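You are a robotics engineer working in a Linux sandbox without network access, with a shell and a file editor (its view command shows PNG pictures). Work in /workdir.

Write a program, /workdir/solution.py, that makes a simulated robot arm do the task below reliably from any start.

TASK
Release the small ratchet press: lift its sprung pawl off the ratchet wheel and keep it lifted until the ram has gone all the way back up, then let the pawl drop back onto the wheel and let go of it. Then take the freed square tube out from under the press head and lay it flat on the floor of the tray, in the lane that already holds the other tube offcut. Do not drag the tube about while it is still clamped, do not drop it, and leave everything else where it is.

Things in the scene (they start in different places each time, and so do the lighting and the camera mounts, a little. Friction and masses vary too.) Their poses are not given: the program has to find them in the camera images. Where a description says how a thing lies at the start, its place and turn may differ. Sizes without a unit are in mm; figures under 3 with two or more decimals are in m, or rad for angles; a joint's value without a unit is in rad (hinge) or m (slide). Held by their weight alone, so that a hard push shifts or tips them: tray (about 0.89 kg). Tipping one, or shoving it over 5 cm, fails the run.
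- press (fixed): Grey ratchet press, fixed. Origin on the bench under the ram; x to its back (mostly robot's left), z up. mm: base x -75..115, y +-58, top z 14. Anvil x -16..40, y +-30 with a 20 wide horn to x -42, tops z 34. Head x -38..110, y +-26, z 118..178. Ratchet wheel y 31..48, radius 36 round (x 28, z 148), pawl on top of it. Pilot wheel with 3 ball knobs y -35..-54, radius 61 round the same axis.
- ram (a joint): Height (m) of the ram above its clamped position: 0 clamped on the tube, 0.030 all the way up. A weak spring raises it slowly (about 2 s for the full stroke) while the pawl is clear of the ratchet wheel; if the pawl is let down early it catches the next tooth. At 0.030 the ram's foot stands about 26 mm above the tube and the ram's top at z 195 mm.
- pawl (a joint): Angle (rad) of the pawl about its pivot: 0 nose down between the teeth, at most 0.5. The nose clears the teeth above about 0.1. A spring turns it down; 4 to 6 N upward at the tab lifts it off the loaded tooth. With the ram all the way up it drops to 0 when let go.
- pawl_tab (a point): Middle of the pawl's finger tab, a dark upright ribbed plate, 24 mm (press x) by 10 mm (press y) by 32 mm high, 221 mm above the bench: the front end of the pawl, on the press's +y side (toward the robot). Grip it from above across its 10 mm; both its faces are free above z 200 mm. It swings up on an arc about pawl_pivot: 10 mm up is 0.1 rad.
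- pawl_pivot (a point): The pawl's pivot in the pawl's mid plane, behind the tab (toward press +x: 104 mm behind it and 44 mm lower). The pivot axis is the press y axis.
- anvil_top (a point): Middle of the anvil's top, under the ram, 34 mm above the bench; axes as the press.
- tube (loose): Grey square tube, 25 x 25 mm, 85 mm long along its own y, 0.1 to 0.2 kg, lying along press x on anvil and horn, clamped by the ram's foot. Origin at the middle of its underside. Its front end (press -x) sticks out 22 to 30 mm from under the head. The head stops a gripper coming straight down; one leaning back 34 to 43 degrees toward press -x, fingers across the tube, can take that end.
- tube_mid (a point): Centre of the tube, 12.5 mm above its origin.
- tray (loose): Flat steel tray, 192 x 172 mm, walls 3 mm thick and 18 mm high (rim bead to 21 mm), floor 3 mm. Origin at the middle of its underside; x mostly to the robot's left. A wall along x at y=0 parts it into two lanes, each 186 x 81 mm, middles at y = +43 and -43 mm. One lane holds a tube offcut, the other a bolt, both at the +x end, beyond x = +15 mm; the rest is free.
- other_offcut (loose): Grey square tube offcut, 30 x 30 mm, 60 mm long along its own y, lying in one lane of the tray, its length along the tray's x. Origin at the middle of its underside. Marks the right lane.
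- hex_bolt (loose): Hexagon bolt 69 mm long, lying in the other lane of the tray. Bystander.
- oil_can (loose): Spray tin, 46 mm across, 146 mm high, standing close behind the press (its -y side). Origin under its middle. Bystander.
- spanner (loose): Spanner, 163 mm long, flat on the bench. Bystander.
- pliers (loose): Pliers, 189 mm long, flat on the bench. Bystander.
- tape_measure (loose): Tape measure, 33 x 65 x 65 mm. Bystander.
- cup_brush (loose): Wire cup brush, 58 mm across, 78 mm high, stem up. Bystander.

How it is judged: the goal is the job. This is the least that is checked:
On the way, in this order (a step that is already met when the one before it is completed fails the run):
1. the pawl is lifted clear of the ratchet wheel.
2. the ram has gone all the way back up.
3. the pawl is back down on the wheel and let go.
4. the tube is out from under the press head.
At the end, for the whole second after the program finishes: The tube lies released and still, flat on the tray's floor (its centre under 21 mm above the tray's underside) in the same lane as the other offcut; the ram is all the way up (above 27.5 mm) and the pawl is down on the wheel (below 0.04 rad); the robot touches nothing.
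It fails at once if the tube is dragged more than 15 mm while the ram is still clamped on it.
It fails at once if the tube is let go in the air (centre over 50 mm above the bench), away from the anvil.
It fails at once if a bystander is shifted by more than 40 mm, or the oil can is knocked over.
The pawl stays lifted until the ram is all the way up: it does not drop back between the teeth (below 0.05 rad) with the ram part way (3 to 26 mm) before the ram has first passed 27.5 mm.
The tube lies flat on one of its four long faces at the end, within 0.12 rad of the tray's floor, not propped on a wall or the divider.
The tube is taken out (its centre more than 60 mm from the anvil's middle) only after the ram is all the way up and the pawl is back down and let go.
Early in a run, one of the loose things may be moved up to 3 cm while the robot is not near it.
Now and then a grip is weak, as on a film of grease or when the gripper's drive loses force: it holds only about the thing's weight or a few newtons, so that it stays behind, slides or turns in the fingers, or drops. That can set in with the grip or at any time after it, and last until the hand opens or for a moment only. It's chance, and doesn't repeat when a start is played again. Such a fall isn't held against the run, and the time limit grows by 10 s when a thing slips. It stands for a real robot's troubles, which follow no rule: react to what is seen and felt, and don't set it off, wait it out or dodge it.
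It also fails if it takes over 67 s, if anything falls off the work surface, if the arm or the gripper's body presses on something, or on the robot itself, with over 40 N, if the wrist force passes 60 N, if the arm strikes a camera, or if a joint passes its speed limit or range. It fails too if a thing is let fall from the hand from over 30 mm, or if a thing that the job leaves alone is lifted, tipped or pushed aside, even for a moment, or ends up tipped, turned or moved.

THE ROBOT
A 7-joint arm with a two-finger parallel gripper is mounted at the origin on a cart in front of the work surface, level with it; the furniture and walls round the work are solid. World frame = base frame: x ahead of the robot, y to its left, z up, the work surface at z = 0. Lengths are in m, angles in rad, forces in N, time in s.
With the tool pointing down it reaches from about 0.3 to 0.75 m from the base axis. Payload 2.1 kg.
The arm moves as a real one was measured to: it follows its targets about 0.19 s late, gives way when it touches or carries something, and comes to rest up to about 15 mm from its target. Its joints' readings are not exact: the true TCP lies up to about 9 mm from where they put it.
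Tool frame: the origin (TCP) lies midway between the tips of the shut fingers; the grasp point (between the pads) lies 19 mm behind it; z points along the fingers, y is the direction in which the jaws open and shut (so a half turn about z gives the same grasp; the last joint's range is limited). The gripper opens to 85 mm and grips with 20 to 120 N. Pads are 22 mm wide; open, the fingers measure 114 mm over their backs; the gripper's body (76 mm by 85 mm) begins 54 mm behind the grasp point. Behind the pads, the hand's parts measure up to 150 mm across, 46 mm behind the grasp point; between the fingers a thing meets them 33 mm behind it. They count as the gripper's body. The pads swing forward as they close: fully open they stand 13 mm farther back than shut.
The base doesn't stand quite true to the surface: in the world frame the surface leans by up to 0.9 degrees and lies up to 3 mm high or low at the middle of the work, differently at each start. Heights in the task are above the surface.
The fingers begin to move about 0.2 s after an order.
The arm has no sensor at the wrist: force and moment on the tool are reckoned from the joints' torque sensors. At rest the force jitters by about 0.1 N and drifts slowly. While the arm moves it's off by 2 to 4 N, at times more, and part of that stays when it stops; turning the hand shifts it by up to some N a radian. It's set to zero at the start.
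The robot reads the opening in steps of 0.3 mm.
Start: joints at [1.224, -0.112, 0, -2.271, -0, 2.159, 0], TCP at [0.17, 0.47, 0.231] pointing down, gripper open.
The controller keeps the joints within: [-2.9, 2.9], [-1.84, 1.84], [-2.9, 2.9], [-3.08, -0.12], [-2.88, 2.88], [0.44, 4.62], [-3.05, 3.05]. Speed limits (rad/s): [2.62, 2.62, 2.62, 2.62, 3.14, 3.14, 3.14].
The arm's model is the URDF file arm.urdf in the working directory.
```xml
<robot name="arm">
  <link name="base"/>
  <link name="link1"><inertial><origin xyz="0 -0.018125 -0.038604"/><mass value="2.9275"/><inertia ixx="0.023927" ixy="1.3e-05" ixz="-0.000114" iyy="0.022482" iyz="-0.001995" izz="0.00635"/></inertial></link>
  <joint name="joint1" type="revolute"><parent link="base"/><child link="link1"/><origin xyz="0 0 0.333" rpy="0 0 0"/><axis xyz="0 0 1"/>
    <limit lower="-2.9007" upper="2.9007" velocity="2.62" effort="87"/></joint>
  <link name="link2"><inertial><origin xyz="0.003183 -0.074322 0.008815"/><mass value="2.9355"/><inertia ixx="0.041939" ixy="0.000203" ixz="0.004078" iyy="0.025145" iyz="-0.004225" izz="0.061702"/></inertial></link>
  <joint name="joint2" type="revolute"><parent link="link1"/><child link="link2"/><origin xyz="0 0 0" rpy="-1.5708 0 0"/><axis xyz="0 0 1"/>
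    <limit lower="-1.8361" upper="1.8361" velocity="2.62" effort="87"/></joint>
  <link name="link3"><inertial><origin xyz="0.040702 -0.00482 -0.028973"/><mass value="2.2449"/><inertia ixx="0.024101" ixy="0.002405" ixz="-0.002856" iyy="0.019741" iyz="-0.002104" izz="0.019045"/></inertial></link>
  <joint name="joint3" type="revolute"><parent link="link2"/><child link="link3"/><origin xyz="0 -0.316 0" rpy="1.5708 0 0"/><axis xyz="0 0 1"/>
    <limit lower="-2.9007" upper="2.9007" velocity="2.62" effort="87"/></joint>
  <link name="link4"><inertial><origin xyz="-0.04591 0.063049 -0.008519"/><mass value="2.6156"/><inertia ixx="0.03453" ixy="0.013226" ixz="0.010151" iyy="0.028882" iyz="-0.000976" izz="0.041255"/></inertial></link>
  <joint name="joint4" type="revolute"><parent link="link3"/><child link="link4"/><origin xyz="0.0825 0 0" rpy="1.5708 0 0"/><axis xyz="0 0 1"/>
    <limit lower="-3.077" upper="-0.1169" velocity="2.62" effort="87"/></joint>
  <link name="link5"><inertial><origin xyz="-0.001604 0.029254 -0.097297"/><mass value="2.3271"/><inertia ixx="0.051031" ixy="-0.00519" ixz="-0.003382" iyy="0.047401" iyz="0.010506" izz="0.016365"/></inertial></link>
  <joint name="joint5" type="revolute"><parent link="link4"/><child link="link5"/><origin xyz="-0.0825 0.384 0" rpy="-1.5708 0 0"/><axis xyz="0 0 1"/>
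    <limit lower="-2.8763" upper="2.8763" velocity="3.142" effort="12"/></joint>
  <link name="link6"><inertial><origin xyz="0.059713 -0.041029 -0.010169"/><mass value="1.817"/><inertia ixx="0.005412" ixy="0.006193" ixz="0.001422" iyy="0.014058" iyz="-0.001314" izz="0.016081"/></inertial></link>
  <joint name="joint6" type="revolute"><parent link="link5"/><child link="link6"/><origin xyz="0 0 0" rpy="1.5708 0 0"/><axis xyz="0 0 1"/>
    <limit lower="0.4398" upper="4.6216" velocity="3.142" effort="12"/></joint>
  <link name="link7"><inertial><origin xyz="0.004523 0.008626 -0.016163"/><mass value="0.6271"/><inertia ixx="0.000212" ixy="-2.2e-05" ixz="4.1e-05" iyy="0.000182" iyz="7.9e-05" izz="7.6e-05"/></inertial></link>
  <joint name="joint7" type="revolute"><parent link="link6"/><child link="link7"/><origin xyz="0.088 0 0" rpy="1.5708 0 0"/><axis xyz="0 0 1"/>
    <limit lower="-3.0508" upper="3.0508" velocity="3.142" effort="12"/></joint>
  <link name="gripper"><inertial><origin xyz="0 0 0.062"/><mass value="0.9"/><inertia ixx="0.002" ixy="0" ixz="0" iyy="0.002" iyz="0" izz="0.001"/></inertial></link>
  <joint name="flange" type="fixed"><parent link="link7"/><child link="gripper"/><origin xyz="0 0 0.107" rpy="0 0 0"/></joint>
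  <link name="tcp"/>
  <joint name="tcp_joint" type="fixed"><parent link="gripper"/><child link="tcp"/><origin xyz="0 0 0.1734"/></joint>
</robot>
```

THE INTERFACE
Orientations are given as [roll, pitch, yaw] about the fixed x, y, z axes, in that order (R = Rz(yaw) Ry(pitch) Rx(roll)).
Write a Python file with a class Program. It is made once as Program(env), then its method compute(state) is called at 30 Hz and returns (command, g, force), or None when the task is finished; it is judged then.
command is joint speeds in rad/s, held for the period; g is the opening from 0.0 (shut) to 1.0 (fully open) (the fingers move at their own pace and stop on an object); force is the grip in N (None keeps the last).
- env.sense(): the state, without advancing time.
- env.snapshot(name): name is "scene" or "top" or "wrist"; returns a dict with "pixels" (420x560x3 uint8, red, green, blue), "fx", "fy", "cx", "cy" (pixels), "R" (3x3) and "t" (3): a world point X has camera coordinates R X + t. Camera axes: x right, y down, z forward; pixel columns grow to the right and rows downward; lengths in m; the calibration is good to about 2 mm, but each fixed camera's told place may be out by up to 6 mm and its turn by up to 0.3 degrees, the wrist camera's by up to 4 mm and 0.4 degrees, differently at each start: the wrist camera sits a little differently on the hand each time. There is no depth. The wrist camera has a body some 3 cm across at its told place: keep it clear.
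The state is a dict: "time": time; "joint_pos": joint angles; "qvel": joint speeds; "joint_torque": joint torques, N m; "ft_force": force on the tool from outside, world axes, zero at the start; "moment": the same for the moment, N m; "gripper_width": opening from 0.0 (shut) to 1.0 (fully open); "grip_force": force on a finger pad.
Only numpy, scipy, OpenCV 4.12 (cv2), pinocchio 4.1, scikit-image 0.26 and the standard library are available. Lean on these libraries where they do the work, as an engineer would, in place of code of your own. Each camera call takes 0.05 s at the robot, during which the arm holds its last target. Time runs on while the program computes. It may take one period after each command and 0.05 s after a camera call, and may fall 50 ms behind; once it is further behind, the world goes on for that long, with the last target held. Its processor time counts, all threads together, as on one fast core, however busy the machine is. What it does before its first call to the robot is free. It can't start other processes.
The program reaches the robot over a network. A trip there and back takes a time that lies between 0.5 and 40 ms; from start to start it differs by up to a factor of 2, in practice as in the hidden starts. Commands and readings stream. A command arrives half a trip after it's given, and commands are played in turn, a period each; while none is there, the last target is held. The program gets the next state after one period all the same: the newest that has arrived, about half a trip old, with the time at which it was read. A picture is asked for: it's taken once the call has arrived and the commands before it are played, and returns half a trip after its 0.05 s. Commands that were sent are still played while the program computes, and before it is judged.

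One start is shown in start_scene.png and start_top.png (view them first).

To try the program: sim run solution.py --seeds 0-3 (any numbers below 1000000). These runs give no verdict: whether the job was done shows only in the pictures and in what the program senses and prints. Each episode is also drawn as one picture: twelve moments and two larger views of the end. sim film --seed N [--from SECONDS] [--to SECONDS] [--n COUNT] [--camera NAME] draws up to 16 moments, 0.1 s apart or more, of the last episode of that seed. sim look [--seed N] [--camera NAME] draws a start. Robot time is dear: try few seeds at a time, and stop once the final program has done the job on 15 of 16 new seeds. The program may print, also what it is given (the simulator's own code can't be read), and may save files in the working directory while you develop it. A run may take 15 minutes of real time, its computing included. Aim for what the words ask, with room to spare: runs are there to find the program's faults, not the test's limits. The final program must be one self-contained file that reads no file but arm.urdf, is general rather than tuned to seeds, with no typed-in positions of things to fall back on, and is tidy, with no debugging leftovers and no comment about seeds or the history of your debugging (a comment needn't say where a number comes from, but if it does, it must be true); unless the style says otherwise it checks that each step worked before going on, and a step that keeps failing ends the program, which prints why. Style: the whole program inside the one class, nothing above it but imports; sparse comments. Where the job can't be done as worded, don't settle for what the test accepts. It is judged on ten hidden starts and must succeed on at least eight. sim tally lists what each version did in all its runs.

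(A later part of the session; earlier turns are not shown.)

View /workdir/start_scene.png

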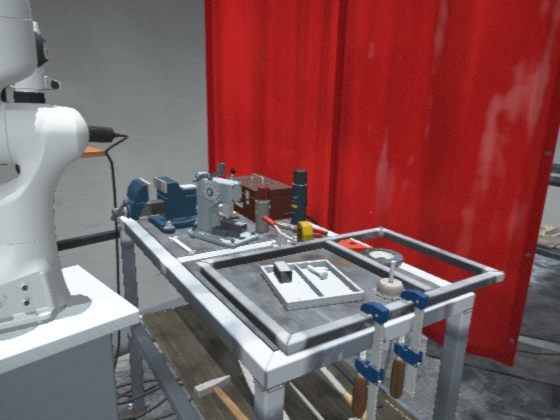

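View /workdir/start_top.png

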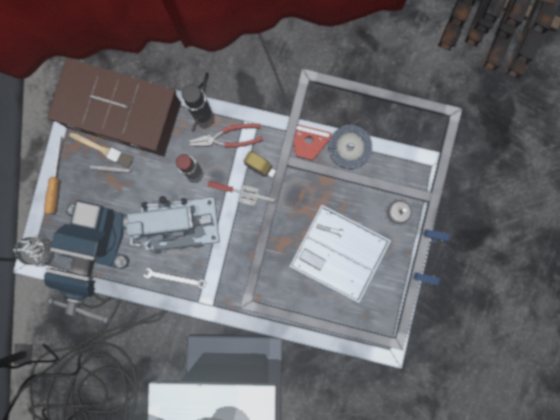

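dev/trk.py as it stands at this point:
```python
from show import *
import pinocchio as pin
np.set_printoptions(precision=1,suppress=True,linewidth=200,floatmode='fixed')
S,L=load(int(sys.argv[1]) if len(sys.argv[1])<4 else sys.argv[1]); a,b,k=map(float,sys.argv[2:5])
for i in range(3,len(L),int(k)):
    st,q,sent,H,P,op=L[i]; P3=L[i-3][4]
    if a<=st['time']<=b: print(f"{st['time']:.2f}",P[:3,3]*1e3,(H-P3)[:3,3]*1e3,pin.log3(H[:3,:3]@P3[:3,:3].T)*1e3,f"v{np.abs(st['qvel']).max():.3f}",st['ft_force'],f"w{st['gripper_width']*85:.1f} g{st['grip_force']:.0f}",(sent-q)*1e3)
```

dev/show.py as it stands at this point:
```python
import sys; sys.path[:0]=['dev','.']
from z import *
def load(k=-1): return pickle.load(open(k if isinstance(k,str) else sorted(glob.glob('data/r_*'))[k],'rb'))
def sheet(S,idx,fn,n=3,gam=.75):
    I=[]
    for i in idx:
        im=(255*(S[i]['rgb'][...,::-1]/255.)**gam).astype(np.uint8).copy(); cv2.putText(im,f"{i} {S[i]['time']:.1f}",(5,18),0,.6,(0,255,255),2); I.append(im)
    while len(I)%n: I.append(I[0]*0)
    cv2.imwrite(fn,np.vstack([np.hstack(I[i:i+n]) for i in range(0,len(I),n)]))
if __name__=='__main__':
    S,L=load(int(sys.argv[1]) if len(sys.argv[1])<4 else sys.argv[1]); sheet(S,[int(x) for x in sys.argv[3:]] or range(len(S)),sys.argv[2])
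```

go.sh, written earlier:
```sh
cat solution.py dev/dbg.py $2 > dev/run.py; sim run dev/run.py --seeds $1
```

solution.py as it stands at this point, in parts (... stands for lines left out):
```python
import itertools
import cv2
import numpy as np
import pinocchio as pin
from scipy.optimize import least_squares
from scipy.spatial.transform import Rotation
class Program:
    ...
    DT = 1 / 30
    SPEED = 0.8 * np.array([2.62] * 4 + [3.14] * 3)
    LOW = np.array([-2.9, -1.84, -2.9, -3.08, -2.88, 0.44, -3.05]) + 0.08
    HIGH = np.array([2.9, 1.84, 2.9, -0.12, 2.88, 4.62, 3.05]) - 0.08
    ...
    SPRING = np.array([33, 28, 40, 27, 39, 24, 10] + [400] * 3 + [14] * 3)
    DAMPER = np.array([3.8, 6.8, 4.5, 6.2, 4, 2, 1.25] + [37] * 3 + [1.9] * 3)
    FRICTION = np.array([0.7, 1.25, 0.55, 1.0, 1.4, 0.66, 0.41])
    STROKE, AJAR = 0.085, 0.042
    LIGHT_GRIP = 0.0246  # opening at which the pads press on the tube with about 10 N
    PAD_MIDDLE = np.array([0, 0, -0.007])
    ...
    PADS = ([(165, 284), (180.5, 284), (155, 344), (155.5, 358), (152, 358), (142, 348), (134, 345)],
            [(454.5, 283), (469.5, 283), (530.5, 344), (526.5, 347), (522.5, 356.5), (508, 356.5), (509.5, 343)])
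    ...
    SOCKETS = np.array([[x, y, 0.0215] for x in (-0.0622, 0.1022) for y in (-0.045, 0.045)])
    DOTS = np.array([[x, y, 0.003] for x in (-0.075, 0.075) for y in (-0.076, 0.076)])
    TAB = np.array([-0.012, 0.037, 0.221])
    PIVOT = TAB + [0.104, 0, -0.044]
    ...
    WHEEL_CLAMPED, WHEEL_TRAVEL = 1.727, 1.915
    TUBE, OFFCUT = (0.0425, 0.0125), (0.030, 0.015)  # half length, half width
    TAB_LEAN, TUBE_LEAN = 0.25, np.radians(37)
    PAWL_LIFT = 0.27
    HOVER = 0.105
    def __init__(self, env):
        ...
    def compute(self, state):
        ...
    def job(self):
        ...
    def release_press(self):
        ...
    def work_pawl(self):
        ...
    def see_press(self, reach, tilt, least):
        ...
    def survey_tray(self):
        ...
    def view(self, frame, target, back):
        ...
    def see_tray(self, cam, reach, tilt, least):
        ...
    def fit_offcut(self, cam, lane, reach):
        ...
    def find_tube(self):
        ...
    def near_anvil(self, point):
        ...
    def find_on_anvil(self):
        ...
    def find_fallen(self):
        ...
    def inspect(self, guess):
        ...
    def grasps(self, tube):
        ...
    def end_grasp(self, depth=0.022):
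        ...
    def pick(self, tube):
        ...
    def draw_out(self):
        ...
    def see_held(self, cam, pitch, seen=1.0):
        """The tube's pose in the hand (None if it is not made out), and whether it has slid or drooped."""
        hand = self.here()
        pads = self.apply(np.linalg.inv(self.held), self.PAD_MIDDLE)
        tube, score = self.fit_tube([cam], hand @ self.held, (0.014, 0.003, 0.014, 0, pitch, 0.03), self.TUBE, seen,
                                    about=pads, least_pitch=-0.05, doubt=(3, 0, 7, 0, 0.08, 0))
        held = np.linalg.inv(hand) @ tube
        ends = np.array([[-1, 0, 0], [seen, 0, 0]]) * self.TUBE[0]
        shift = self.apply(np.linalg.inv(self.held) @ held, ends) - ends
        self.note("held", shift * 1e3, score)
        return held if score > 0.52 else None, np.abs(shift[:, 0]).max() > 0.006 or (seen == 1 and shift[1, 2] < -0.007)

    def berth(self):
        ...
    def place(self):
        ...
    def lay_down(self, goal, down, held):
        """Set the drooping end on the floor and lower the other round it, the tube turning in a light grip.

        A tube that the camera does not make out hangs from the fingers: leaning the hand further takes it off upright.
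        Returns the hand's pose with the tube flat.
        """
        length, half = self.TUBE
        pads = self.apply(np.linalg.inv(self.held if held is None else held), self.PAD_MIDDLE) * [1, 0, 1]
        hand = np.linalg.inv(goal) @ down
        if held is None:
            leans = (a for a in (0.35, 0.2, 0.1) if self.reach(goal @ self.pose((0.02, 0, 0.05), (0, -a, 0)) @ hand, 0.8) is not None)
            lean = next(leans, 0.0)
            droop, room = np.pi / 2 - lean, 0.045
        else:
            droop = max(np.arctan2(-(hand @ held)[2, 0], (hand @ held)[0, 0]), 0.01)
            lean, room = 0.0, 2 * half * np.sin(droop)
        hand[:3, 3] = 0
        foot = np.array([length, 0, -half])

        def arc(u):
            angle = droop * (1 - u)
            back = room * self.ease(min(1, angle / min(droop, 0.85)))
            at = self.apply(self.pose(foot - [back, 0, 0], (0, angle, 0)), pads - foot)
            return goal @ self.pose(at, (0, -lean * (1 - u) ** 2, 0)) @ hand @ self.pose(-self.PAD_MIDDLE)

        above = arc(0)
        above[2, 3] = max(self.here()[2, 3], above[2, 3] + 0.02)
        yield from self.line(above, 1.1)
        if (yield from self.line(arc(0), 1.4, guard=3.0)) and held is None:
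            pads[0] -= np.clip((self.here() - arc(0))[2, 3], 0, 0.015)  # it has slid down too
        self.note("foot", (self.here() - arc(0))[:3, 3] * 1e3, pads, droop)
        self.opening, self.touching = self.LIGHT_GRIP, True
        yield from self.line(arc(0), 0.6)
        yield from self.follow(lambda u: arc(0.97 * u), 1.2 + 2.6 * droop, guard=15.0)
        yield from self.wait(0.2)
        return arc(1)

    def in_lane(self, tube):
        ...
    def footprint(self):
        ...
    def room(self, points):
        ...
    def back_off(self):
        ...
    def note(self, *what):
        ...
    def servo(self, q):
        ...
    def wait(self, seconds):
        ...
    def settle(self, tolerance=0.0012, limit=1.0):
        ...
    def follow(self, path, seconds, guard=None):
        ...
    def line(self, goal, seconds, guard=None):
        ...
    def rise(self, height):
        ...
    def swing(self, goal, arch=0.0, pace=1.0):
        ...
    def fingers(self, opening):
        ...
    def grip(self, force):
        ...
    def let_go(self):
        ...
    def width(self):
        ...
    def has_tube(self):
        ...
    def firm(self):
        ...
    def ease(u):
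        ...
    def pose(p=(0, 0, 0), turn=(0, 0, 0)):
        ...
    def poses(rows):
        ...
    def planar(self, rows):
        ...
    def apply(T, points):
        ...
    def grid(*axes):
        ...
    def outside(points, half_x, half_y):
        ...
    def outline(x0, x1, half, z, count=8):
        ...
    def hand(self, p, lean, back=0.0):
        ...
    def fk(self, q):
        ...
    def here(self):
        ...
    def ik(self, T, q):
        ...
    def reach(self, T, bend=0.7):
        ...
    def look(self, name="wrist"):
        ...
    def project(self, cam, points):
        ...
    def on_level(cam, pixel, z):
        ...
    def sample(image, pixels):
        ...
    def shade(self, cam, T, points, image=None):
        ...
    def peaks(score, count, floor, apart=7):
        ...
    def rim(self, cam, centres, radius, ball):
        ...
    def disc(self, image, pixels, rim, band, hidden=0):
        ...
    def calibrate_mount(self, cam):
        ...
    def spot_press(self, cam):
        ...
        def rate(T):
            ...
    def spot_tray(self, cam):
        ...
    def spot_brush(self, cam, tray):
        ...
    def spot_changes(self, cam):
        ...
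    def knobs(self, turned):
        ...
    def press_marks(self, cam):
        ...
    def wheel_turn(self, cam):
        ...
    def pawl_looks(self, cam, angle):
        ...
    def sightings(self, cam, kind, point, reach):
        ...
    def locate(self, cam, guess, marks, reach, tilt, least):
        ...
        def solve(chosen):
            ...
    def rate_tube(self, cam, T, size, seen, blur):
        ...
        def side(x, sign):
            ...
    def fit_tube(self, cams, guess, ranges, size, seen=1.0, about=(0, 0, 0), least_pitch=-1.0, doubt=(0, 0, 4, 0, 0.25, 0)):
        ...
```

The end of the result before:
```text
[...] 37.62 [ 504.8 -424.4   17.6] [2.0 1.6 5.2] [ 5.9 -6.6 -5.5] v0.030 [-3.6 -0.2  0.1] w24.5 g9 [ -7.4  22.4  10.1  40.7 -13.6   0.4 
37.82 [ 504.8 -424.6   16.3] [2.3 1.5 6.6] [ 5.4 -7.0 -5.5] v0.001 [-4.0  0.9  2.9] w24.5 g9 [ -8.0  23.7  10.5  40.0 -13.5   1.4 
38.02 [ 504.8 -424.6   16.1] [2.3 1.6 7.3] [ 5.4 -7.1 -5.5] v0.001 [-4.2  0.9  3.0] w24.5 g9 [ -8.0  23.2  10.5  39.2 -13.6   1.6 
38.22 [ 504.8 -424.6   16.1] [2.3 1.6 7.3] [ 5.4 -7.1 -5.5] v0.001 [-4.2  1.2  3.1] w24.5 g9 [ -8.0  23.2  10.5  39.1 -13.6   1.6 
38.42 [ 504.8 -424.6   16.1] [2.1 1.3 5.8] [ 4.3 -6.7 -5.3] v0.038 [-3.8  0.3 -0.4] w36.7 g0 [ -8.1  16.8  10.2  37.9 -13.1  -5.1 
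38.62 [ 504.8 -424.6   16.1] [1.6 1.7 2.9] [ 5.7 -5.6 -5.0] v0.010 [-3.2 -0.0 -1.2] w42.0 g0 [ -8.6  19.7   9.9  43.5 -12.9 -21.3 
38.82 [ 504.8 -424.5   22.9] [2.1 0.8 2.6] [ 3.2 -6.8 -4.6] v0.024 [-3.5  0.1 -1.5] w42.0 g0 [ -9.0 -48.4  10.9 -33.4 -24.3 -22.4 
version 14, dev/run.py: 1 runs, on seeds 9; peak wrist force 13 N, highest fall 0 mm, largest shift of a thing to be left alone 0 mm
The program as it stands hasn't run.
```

```bash
cd /workdir && python3 - <<'E'
exec(open('dev/ed.py').read())
rep("min(droop, 0.85)","min(droop, 0.65)")
rep("np.pi / 2 - lean, 0.045","np.pi / 2 - lean, 0.035")
rep("np.clip((self.here() - arc(0))[2, 3], 0, 0.015)","np.clip((self.here() - arc(0))[2, 3] - 0.004, 0, 0.012)")
save()
E
bash dev/go.sh 11 dev/e2.py | tail -12;  python3 dev/trk.py -1 29 39 6 | cut -c1-110; sim tally | tail -2; bash dev/go.sh 12 dev/e1.py | tail -14; sim tally | tail -2
```

```text
    38.7 #32 held [[10.217  1.987 10.132] [10.182  2.964 12.34 ]] 0.508
    The tube has turned or slid in the fingers.
    41.2 #32 guard 0.929 [-1.106 -1.117 -1.08  -1.056 -1.049 -0.949 -0.85  -1.125 -0.903 -1.024 -1.195 -0.836 -1.133 -1.026 -0.801 -0.48  -1.045 -1.104 -0.828 -0.188 -0.115 -0.216 -0.529 -0.384 -0.432 -0.783 -0.707 -0.657 -0.686 -
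    41.2 #32 foot [0.88  0.285 2.607] [-0.023  0.     0.008] 1.221
    47.1 #32 guard 0.667 [0.204 0.164 0.282 0.228 0.225 0.189 0.209 0.493 0.458 0.662 0.579 0.511 0.617 0.89  0.964 0.872 0.914 1.246 1.421 1.318 1.366 1.427 6.182 5.073]
    47.1 #32 touch [ 0.39  -1.617  1.327]
    50.0 #33 locate 4 [3, 2, 1, 0] [0.965 0.973 0.979 0.97 ] 0.735 [-0.209  1.587 -1.107 -1.775  3.374 -5.254]
    50.0 #33 placed [[ 1.     0.007 -0.    -0.026] [-0.007  1.     0.     0.037] [ 0.     0.     1.     0.013]] 0.727
    Done at 50.0 s.
    data/r_1799225192338.pkl
seed 11 drawn, picture: /workdir/pics/film_20_11.png
1 run
29.09 [570.1   3.2  46.3] [-0.0 -0.3  0.2] [ 0.1  0.6 -0.2] v0.001 [-1.1  0.5  1.4] w46.1 g0 [  1.9  -4.6   1.
29.29 [570.1   3.2  46.3] [ 0.3 -0.3  0.5] [ 0.2 -0.1 -0.9] v0.010 [-0.6  0.2  1.1] w22.7 g81 [  0.6   0.5   2
29.49 [570.1   3.2  46.4] [ 0.3 -0.3  0.5] [-0.0 -0.4 -1.0] v0.001 [-1.3  0.4  2.3] w22.7 g81 [ -7.3  -9.0   4
29.69 [569.9   0.7  49.4] [ 0.4  0.5 -0.5] [-0.0 -0.4 -1.0] v0.002 [-1.1  0.6  1.2] w22.7 g81 [-21.3 -25.9   9
29.89 [569.6  -4.0  55.3] [ 0.8  2.1 -4.7] [-1.3 -1.5 -2.7] v0.058 [-1.1  1.1 -0.5] w22.7 g81 [-21.8 -25.8  10
30.09 [569.4  -6.4  58.4] [-0.3  0.6 -3.3] [-0.3 -2.7  2.5] v0.077 [-1.1  0.7 -0.6] w22.7 g81 [-15.2 -14.5   9
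30.29 [569.4  -6.5  58.5] [-0.2  0.2 -1.1] [ 0.2 -0.7  0.1] v0.013 [-1.4  0.4 -1.1] w22.7 g81 [-12.2 -19.8   5
30.55 [569.4  -7.7  58.5] [-0.1  0.2 -0.4] [-0.3 -0.7  0.2] v0.011 [-1.0  0.7 -0.9] w22.7 g81 [-28.2   4.4   7
30.75 [569.2 -18.1  58.7] [-0.6  1.9  0.1] [-0.7  0.5 -0.1] v0.091 [-0.9  2.1 -1.0] w22.7 g81 [-33.8  13.0   8
30.95 [568.9 -30.9  59.0] [-0.9  1.8  1.7] [-1.1  2.2 -4.1] v0.132 [ 0.1 -0.1 -0.3] w22.7 g81 [-21.4  15.0   9
31.15 [568.8 -34.5  59.0] [-0.7  0.9  0.7] [-0.6  1.3 -1.8] v0.040 [-0.4  0.6 -0.2] w22.7 g81 [ -9.7   9.7   2
31.35 [568.8 -34.5  59.0] [-0.3  0.4  0.2] [-0.3  0.6 -1.1] v0.007 [-0.8  0.7 -0.3] w22.7 g81 [-15.7  12.8   4
31.66 [567.5 -37.0  60.2] [ 0.1  0.6 -0.1] [-0.1  0.3 -0.6] v0.015 [-0.3  1.1 -0.6] w22.7 g81 [-31.6 -31.8   7
31.86 [561.8 -48.4  69.2] [ 1.1  1.3 -2.7] [0.3 1.3 1.0] v0.118 [ 0.8  1.1 -1.1] w22.7 g81 [-35.9 -58.3   9.2 
32.06 [553.5 -64.3  86.5] [ 3.5  1.5 -3.5] [ 1.1 -1.6  1.9] v0.210 [ 0.5  1.0 -1.2] w22.7 g81 [-30.3 -54.0  10
32.26 [547.5 -75.6 100.8] [ 1.6  1.4 -3.5] [ 1.1 -1.4  3.1] v0.188 [ 0.4  0.3 -0.7] w22.7 g81 [-17.7 -33.4  10
32.46 [546.1 -78.1 104.2] [ 0.2  0.6 -1.4] [0.6 0.2 1.3] v0.059 [-0.3 -0.2 -0.9] w22.7 g81 [ -7.8 -25.9   4.1 
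32.66 [546.8 -83.3 105.7] [-0.2  1.0 -0.9] [0.5 0.4 0.3] v0.017 [ 0.1  0.6 -0.9] w22.7 g81 [-38.6  13.4   5.4 
32.86 [ 548.9 -112.2  113.8] [-2.4  4.8 -0.9] [-1.5  4.3 -5.3] v0.237 [-0.7  2.5 -1.4] w22.7 g81 [-63.8  51.8 
33.06 [ 545.6 -171.3  126.6] [-0.7  9.1  0.2] [-2.9  1.2 -7.0] v0.594 [-0.5  1.6 -1.1] w22.7 g81 [ -79.2   83.
33.26 [ 526.1 -251.4  132.9] [ 2.8 12.7 -0.1] [-2.8 -0.4 -5.9] v0.810 [ 0.8  1.1 -1.1] w22.7 g81 [ -79.6  105.
33.46 [ 489.1 -330.7  126.0] [ 6.0 12.7  1.7] [-2.4 -1.9 -4.3] v0.805 [ 0.8  0.8 -0.2] w22.7 g81 [-61.6  96.4 
33.66 [ 449.3 -388.3  113.7] [6.1 9.8 1.9] [-0.6 -2.0 -2.5] v0.613 [ 0.4 -0.6 -0.5] w22.7 g81 [-34.7  61.9  14
33.86 [ 425.5 -416.1  106.3] [3.6 5.6 1.3] [ 1.2 -1.2 -1.7] v0.335 [ 0.3 -0.7  0.2] w22.7 g81 [-12.8  28.2  13
34.06 [ 420.9 -421.0  104.9] [0.9 2.2 0.4] [ 1.8  0.1 -1.1] v0.078 [-0.6 -0.9 -0.4] w22.7 g81 [-14.0  16.9  13
34.26 [ 420.9 -421.0  104.9] [0.5 1.3 0.1] [ 1.3  0.4 -0.9] v0.006 [ 0.1 -0.1  0.2] w22.7 g81 [-18.3  20.7  14
34.46 [ 420.9 -421.0  104.9] [-0.1  0.2 -0.1] [ 0.3  0.2 -1.1] v0.009 [-0.6 -0.1 -0.1] w22.7 g81 [-13.3  18.3 
34.77 [ 420.9 -421.0  104.9] [-0.0  0.0 -0.0] [ 0.0 -0.0 -1.1] v0.001 [-0.5  0.1 -0.5] w24.8 g6 [-13.5  16.1  
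34.98 [ 420.9 -421.0  104.9] [-0.0  0.0 -0.1] [ 0.0 -0.0 -1.1] v0.001 [-0.4  0.3 -0.3] w24.8 g6 [-13.6  16.6  
35.30 [ 420.9 -421.0  104.9] [ 0.0  0.0 -0.0] [ 0.0 -0.1 -1.1] v0.001 [-0.3  0.5 -0.1] w24.8 g6 [-13.7  17.0  
35.62 [ 420.9 -421.0  104.9] [ 0.1 -0.0  0.0] [-0.2 -0.2 -1.1] v0.002 [-0.3  0.4 -0.2] w24.8 g5 [-13.8  16.7  
35.82 [ 420.9 -421.0  104.9] [ 0.0 -0.0  0.0] [-0.1 -0.1 -1.1] v0.002 [-0.3  0.5 -0.1] w24.8 g5 [-13.7  17.1  
36.13 [ 420.9 -421.0  104.9] [0.0 0.0 0.1] [ 0.1 -0.2 -0.8] v0.003 [-0.2  0.5 -0.4] w24.8 g5 [-13.8  17.7  12.
36.45 [ 420.9 -421.0  104.9] [-0.1 -0.0  0.0] [-0.1 -0.0 -0.7] v0.002 [-0.3  0.3 -0.4] w24.8 g4 [-13.9  18.2  
36.65 [ 420.9 -421.0  104.9] [-0.0 -0.0  0.1] [-0.2 -0.1 -0.7] v0.002 [-0.4  0.6 -0.1] w24.8 g3 [-14.0  18.5  
36.98 [ 420.9 -421.0  104.9] [-0.0 -0.1  0.1] [-0.2 -0.1 -0.7] v0.003 [-0.5  0.3 -0.6] w24.8 g3 [-14.1  18.6  
37.30 [ 420.9 -421.0  104.9] [-0.1 -0.0  0.1] [-0.1 -0.0 -0.6] v0.001 [-0.3  0.4 -0.4] w24.8 g2 [-14.2  19.3  
37.50 [ 420.9 -421.0  104.9] [-0.1 -0.0  0.1] [-0.1 -0.0 -0.6] v0.001 [-0.3  0.6 -0.3] w24.8 g2 [-14.2  19.9  
37.84 [ 420.9 -421.0  104.9] [-0.1  0.0 -0.0] [ 0.1 -0.0 -0.5] v0.002 [-0.4  0.4 -0.4] w24.8 g2 [-14.3  18.5  
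38.16 [ 420.9 -421.0  104.9] [-0.1  0.0 -0.0] [ 0.1 -0.0 -0.5] v0.001 [-0.5  0.4 -0.3] w24.8 g1 [-14.3  18.8  
38.36 [ 420.9 -421.0  104.9] [-0.0  0.0  0.0] [ 0.1 -0.1 -0.5] v0.001 [-0.6  0.4 -0.3] w22.7 g79 [-14.3  19.0 
38.56 [ 420.9 -421.0  104.9] [0.0 0.1 0.0] [ 0.1 -0.2 -0.3] v0.003 [-0.6  0.4 -0.3] w22.7 g79 [-13.5  18.8  14
38.88 [ 420.9 -420.8  104.9] [0.0 0.1 0.0] [ 0.1 -0.2 -0.3] v0.003 [-0.7  0.4 -0.3] w22.7 g79 [-20.3  43.4  13
version 15, dev/run.py: 1 runs, on seeds 11; peak wrist force 9 N, highest fall 0 mm, largest shift of a thing to be left alone 0 mm
The program as it stands hasn't run.
    ease 0.024783999999999994 0.02478834894613583 3.1307223066687584
    27.26 weak=True w=24.8 f=3
    27.46 weak=False w=23.0 f=60
    27.8 #24 locate 4 [3, 2, 1] [0.985 0.984 0.986] 0.366 [ 0.612 -2.927  1.723 -1.722  0.535  3.184]
    27.8 #24 held [[ -1.413  -0.03   11.805] [-47.139  -0.624 -63.575]] 0.726
    The tube has turned or slid in the fingers.
    30.5 #24 foot [0.125 0.056 2.144] [-0.031  0.     0.013] 1.090
    36.5 #24 touch [-2.911 -0.554  2.566]
    39.4 #25 locate 4 [3, 2, 1, 0] [0.988 0.987 0.97  0.982] 0.233 [-0.589  1.98  -1.393 -0.535  0.345 -1.3  ]
    39.4 #25 placed [[ 1.    -0.002 -0.022 -0.03 ] [ 0.002  1.    -0.    -0.043] [ 0.022 -0.     1.     0.01 ]] 0.737
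    Done at 39.4 s.
    data/r_1799225350748.pkl
seed 12 drawn, picture: /workdir/pics/film_21_12.png
1 run
version 16, dev/run.py: 1 runs, on seeds 12; peak wrist force 8 N, highest fall 0 mm, largest shift of a thing to be left alone 0 mm
The program as it stands hasn't run.
```

```bash
cd /workdir && sed -i 's/held if score > 0.52 else None/held if score > 0.56 else None/' solution.py && python3 dev/trk.py -2 6 29 12 | cut -c1-30,70-115
```

View /workdir/pics/film_20_11.png

```text
6.03 [531.5  40.9 210.2] [-1.0-0.8  4.2] w8.7 g65 [-4.5  7.5  8.7  5.3  7.7 
6.42 [531.3  44.3 218.7] [-0.8.9 -1.3  2.7] w8.7 g64 [ 28.1 -18.2   4.2  13.
6.83 [531.0  53.0 234.3] [ 0.55 0.6 2.2] w8.7 g64 [ 11.0  13.0   0.1  23.9 -
7.22 [530.9  54.0 235.7] [ 0.89 0.5 3.3] w8.7 g64 [  5.2   0.5   3.7   3.0 -
7.74 [530.9  54.0 235.7] [ 0.82 0.7 3.6] w8.7 g64 [  5.2   0.5   3.7   3.0 -
8.28 [530.9  54.0 235.7] [ 0.82 0.6 3.3] w8.7 g64 [  5.2   0.8   3.7   3.0 -
8.80 [530.9  54.0 235.7] [ 0.80 0.6 3.4] w8.7 g64 [  5.2   0.5   3.7   2.9 -
9.32 [531.0  53.5 235.0] [ 0.89 0.3 3.4] w8.7 g64 [-21.2  -5.5  11.9 -16.4  
9.72 [531.2  47.6 225.2] [0.4 .1 3.0] w8.7 g64 [-33.0   3.3  14.8 -18.0  75.
10.12 [531.5  41.8 212.5] [-0.0.8  0.8  2.4] w8.7 g64 [-20.6   2.7  16.7  -9
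10.52 [531.5  40.9 210.2] [-0.3.0  0.8  3.1] w8.7 g64 [-12.1   9.0  12.4   6
10.92 [531.5  40.9 210.2] [-0..4 1.8 1.3] w26.0 g0 [-11.5   1.2  10.1   8.8 
11.32 [531.4  40.6 211.5] [ 0..4 1.5 1.5] w42.0 g0 [-17.1 -23.3  12.6   7.3 
11.72 [528.8  31.5 243.2] [ 0..1 1.1 0.6] w42.0 g0 [-22.2 -21.1  16.0  20.9 
12.12 [527.4  26.9 259.5] [-0..7 1.9 1.1] w42.0 g0 [-17.4  -5.2  15.4  16.0 
12.64 [530.5  21.1 261.0] [-0..4 2.2 0.3] w42.0 g0 [-39.4  41.2  13.3  68.5 
13.04 [562.6 -60.2 277.1] [-3.0.1  3.4  0.8] w84.9 g0 [ -86.2  126.5   17.7 
13.44 [ 573.1 -244.0  275.5] [127 [1.8 2.7 1.8] w84.9 g0 [ -97.3  158.6   21
13.84 [ 508.1 -415.0  227.4] [784 [ 0.6  0.3 -0.1] w84.9 g0 [-55.1 101.6  17
14.24 [ 460.1 -476.8  198.1] [0.3  0.8  1.3] w84.9 g0 [-14.2  29.8  15.5  60
14.64 [ 458.1 -478.9  197.0] [0.0  0.8  1.6] w84.9 g0 [-20.1  26.8  16.7  46
15.26 [ 488.3 -441.5  195.2] [ [-1.0 -0.6  1.4] w84.9 g0 [  36.4  -85.5    0
15.66 [ 561.0 -296.8  186.9] [955 [ 1.3 -0.8  1.1] w84.9 g0 [  47.8 -130.4  
16.06 [ 578.1 -135.7  172.0] [890 [0.8 0.8 0.6] w84.9 g0 [  21.9  -91.0   -4
16.46 [568.3 -78.7 164.0] [-1.0.3  0.8 -0.1] w84.9 g0 [ -2.2 -28.8  -3.2 -31
16.92 [568.0 -77.6 163.2] [-1.0.7  0.0  0.3] w84.9 g0 [  8.4  -0.2  -3.9 -16
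17.32 [564.9 -54.0 126.5] [ 0.1.1 -0.5  0.2] w84.9 g0 [ 19.0   6.2  -7.4 -28
17.72 [562.8 -38.2 101.9] [ 0.1.3  0.5 -0.2] w84.9 g0 [  4.8  -1.3  -8.1  -2
18.18 [562.8 -38.2 101.9] [0.10.2 0.3] w84.9 g0 [  5.5  -4.2  -7.0 -10.0  30
18.57 [563.2 -34.5  97.2] [ 0.1.2 -0.2  0.5] w46.1 g0 [ 17.1  11.4  -7.4 -11
18.98 [565.3 -13.3  69.9] [-0.  0.2  1.6] w46.1 g0 [ 20.3  16.3  -9.0  -7.5 
19.38 [567.1   4.2  47.6] [-0..1 0.7 0.5] w46.1 g0 [  9.9   2.3  -9.1  -4.7 
19.77 [567.2   5.4  46.0] [ 0..3 0.1 1.1] w46.1 g0 [  7.3  -5.8  -5.7 -11.0 
20.18 [567.2   5.4  46.0] [ 0.1.6 -2.3  8.3] w24.2 g21 [  6.5  -3.1  -5.1  -
20.57 [567.1   3.6  48.3] [ 0.0.2 -0.1  1.3] w22.7 g81 [-15.1 -25.2   3.3 -1
20.98 [566.5  -4.1  57.9] [-0.1.0  0.6 -1.0] w22.7 g81 [-14.3 -15.4   8.7   
21.43 [566.5  -4.9  58.2] [-0.0.5  1.4 -0.4] w22.7 g81 [-25.0  -2.6   8.9  1
21.83 [566.0 -27.0  58.7] [-0.0.6  1.6 -0.6] w22.5 g83 [-25.4  16.3  12.0  3
22.23 [565.9 -32.3  58.8] [-0.0.1  0.8 -0.7] w22.5 g83 [-21.3  12.5  11.8  2
22.76 [566.3 -19.8  54.9] [-0.0.6 -0.0 -0.0] w22.5 g83 [16.2  0.7  4.3 -9.4 
23.16 [567.0  -0.5  48.8] [ 3.0.3 -2.3  7.1] w22.5 g84 [ -6.9   1.4   7.6 -1
23.56 [567.0  -0.5  48.8] [2.61.2 9.3] w22.5 g84 [  0.8   6.9  -0.4 -23.3 -4
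23.96 [566.9  -1.0  49.5] [-4. [-0.3  0.2 -0.2] w42.0 g0 [-20.6 -15.7   9.8 
24.36 [564.4 -25.1  83.1] [ 1.0.7  0.8  0.8] w42.0 g0 [-34.3 -30.9  15.4   7
24.76 [562.7 -41.3 105.6] [-0.1.0 -0.1  0.2] w42.0 g0 [-18.9  -4.2  14.5  12
25.16 [563.1 -56.1 128.8] [ 0.0.1 -0.2 -1.2] w63.6 g0 [-36.8 -24.1  16.3  26
25.56 [560.0 -77.1 159.3] [ 0.0.8 -0.5  1.6] w84.9 g0 [-18.6  -4.7  17.7  11
26.02 [560.0 -76.2 158.0] [-0..5 0.3 2.1] w84.9 g0 [  0.9   5.3   6.2  -8.2 
26.43 [561.8 -51.0 121.1] [-1..4 0.1 0.7] w84.9 g0 [ 10.7  10.6   0.5 -15.3 
26.82 [562.7 -38.0 102.1] [-0..3 0.5 0.6] w84.9 g0 [  0.1  -0.3   2.4  -7.7 
27.29 [562.7 -38.0 102.1] [-0. -0.1  1.0] w84.9 g0 [ -2.2  -8.7   4.8 -13.1 
27.69 [563.5 -33.4  96.0] [ 0.0.5 -1.1  0.9] w46.1 g0 [ 11.2  12.9   1.3 -10
28.09 [567.3 -12.5  67.6] [-0.0.3 1.8] w46.1 g0 [ 13.0  16.2   0.1  -6.5  48
28.49 [570.0   2.5  47.2] [-0.1.3  1.3  1.0] w46.1 g0 [  2.7   1.8   0.0  -4
28.89 [570.1   3.2  46.3] [ 0.1.1  0.9  1.4] w46.1 g0 [  2.1  -6.0   1.5 -11
```

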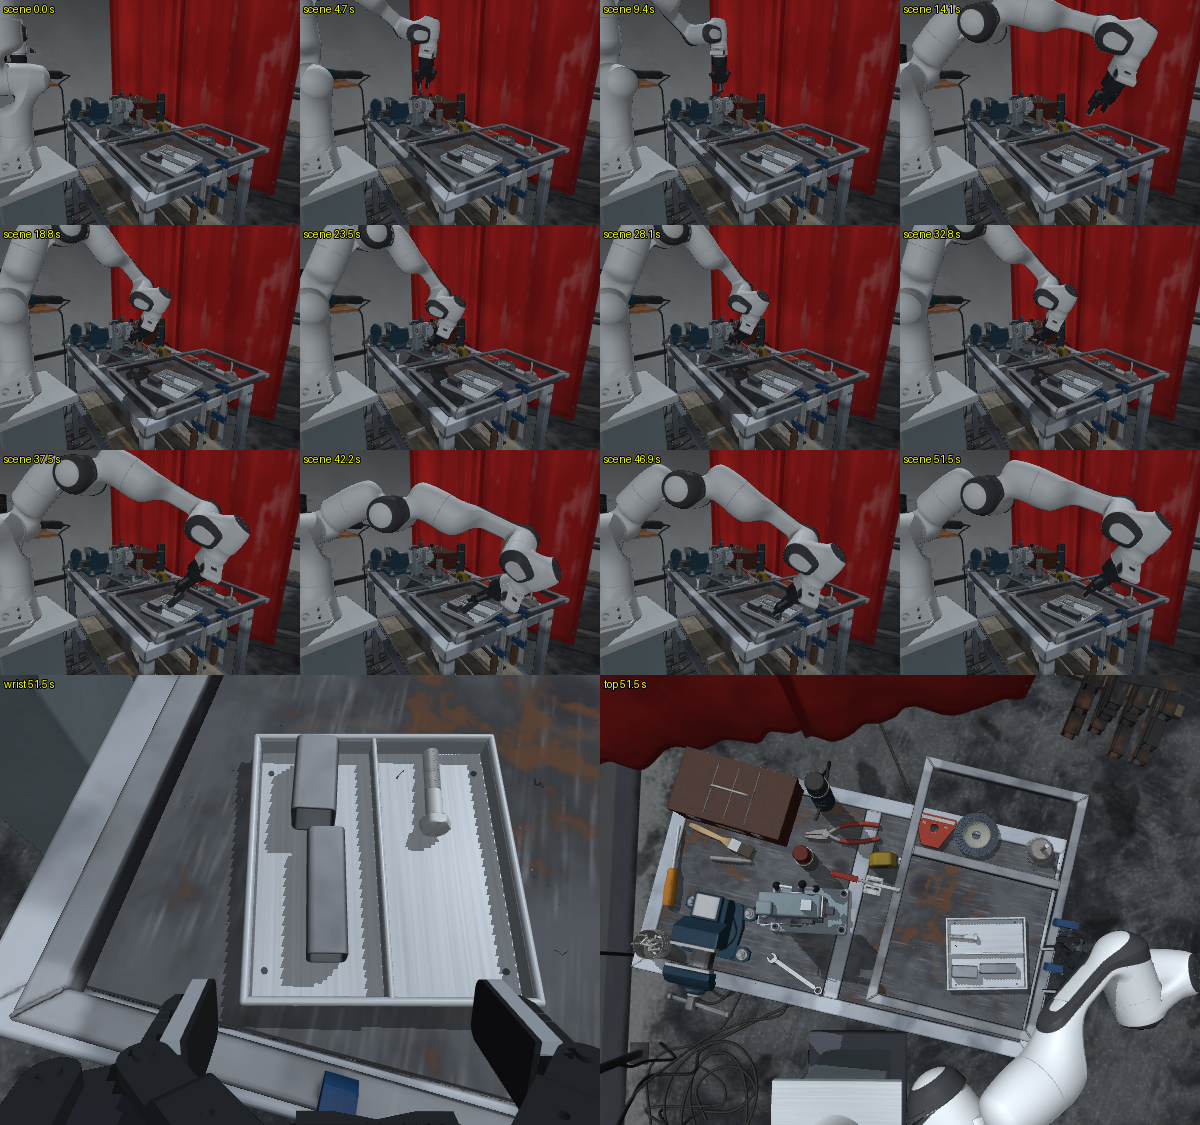

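```bash
cd /workdir && python3 - <<'E'
import sys; sys.path[:0]=['dev','.']
from show import *
S,L=load(-2)
for i,s in enumerate(S): print(i,round(s['time'],1),s['name'],[round(float(f[1][1]),2) for f in s['fits']])
sheet(S,[i for i,s in enumerate(S) if 17.5<s['time']<32][:6],'m.png')
E
```

View /workdir/m.png

```text
0 0.0 top []
1 0.0 wrist []
2 2.7 wrist []
3 4.2 wrist []
4 7.3 wrist []
5 7.5 wrist []
6 7.8 wrist []
7 8.0 wrist []
8 8.3 wrist []
9 8.6 wrist []
10 8.8 wrist []
11 9.1 wrist []
12 12.3 wrist []
13 12.3 top []
14 14.6 wrist [0.33, 0.77]
15 16.8 wrist []
16 17.9 wrist [0.68]
17 21.3 wrist [0.72]
18 22.3 wrist [0.7]
19 25.9 wrist []
20 27.0 wrist [0.71]
21 30.4 wrist [0.73]
22 31.4 wrist [0.72]
23 34.6 wrist [0.68]
24 35.0 wrist [0.68]
25 35.4 wrist [0.68]
26 35.9 wrist [0.68]
27 36.3 wrist [0.68]
28 36.7 wrist [0.67]
29 37.1 wrist [0.61]
30 37.5 wrist [0.57]
31 38.0 wrist [0.5]
32 38.7 wrist [0.51]
33 50.0 wrist [0.73]
```

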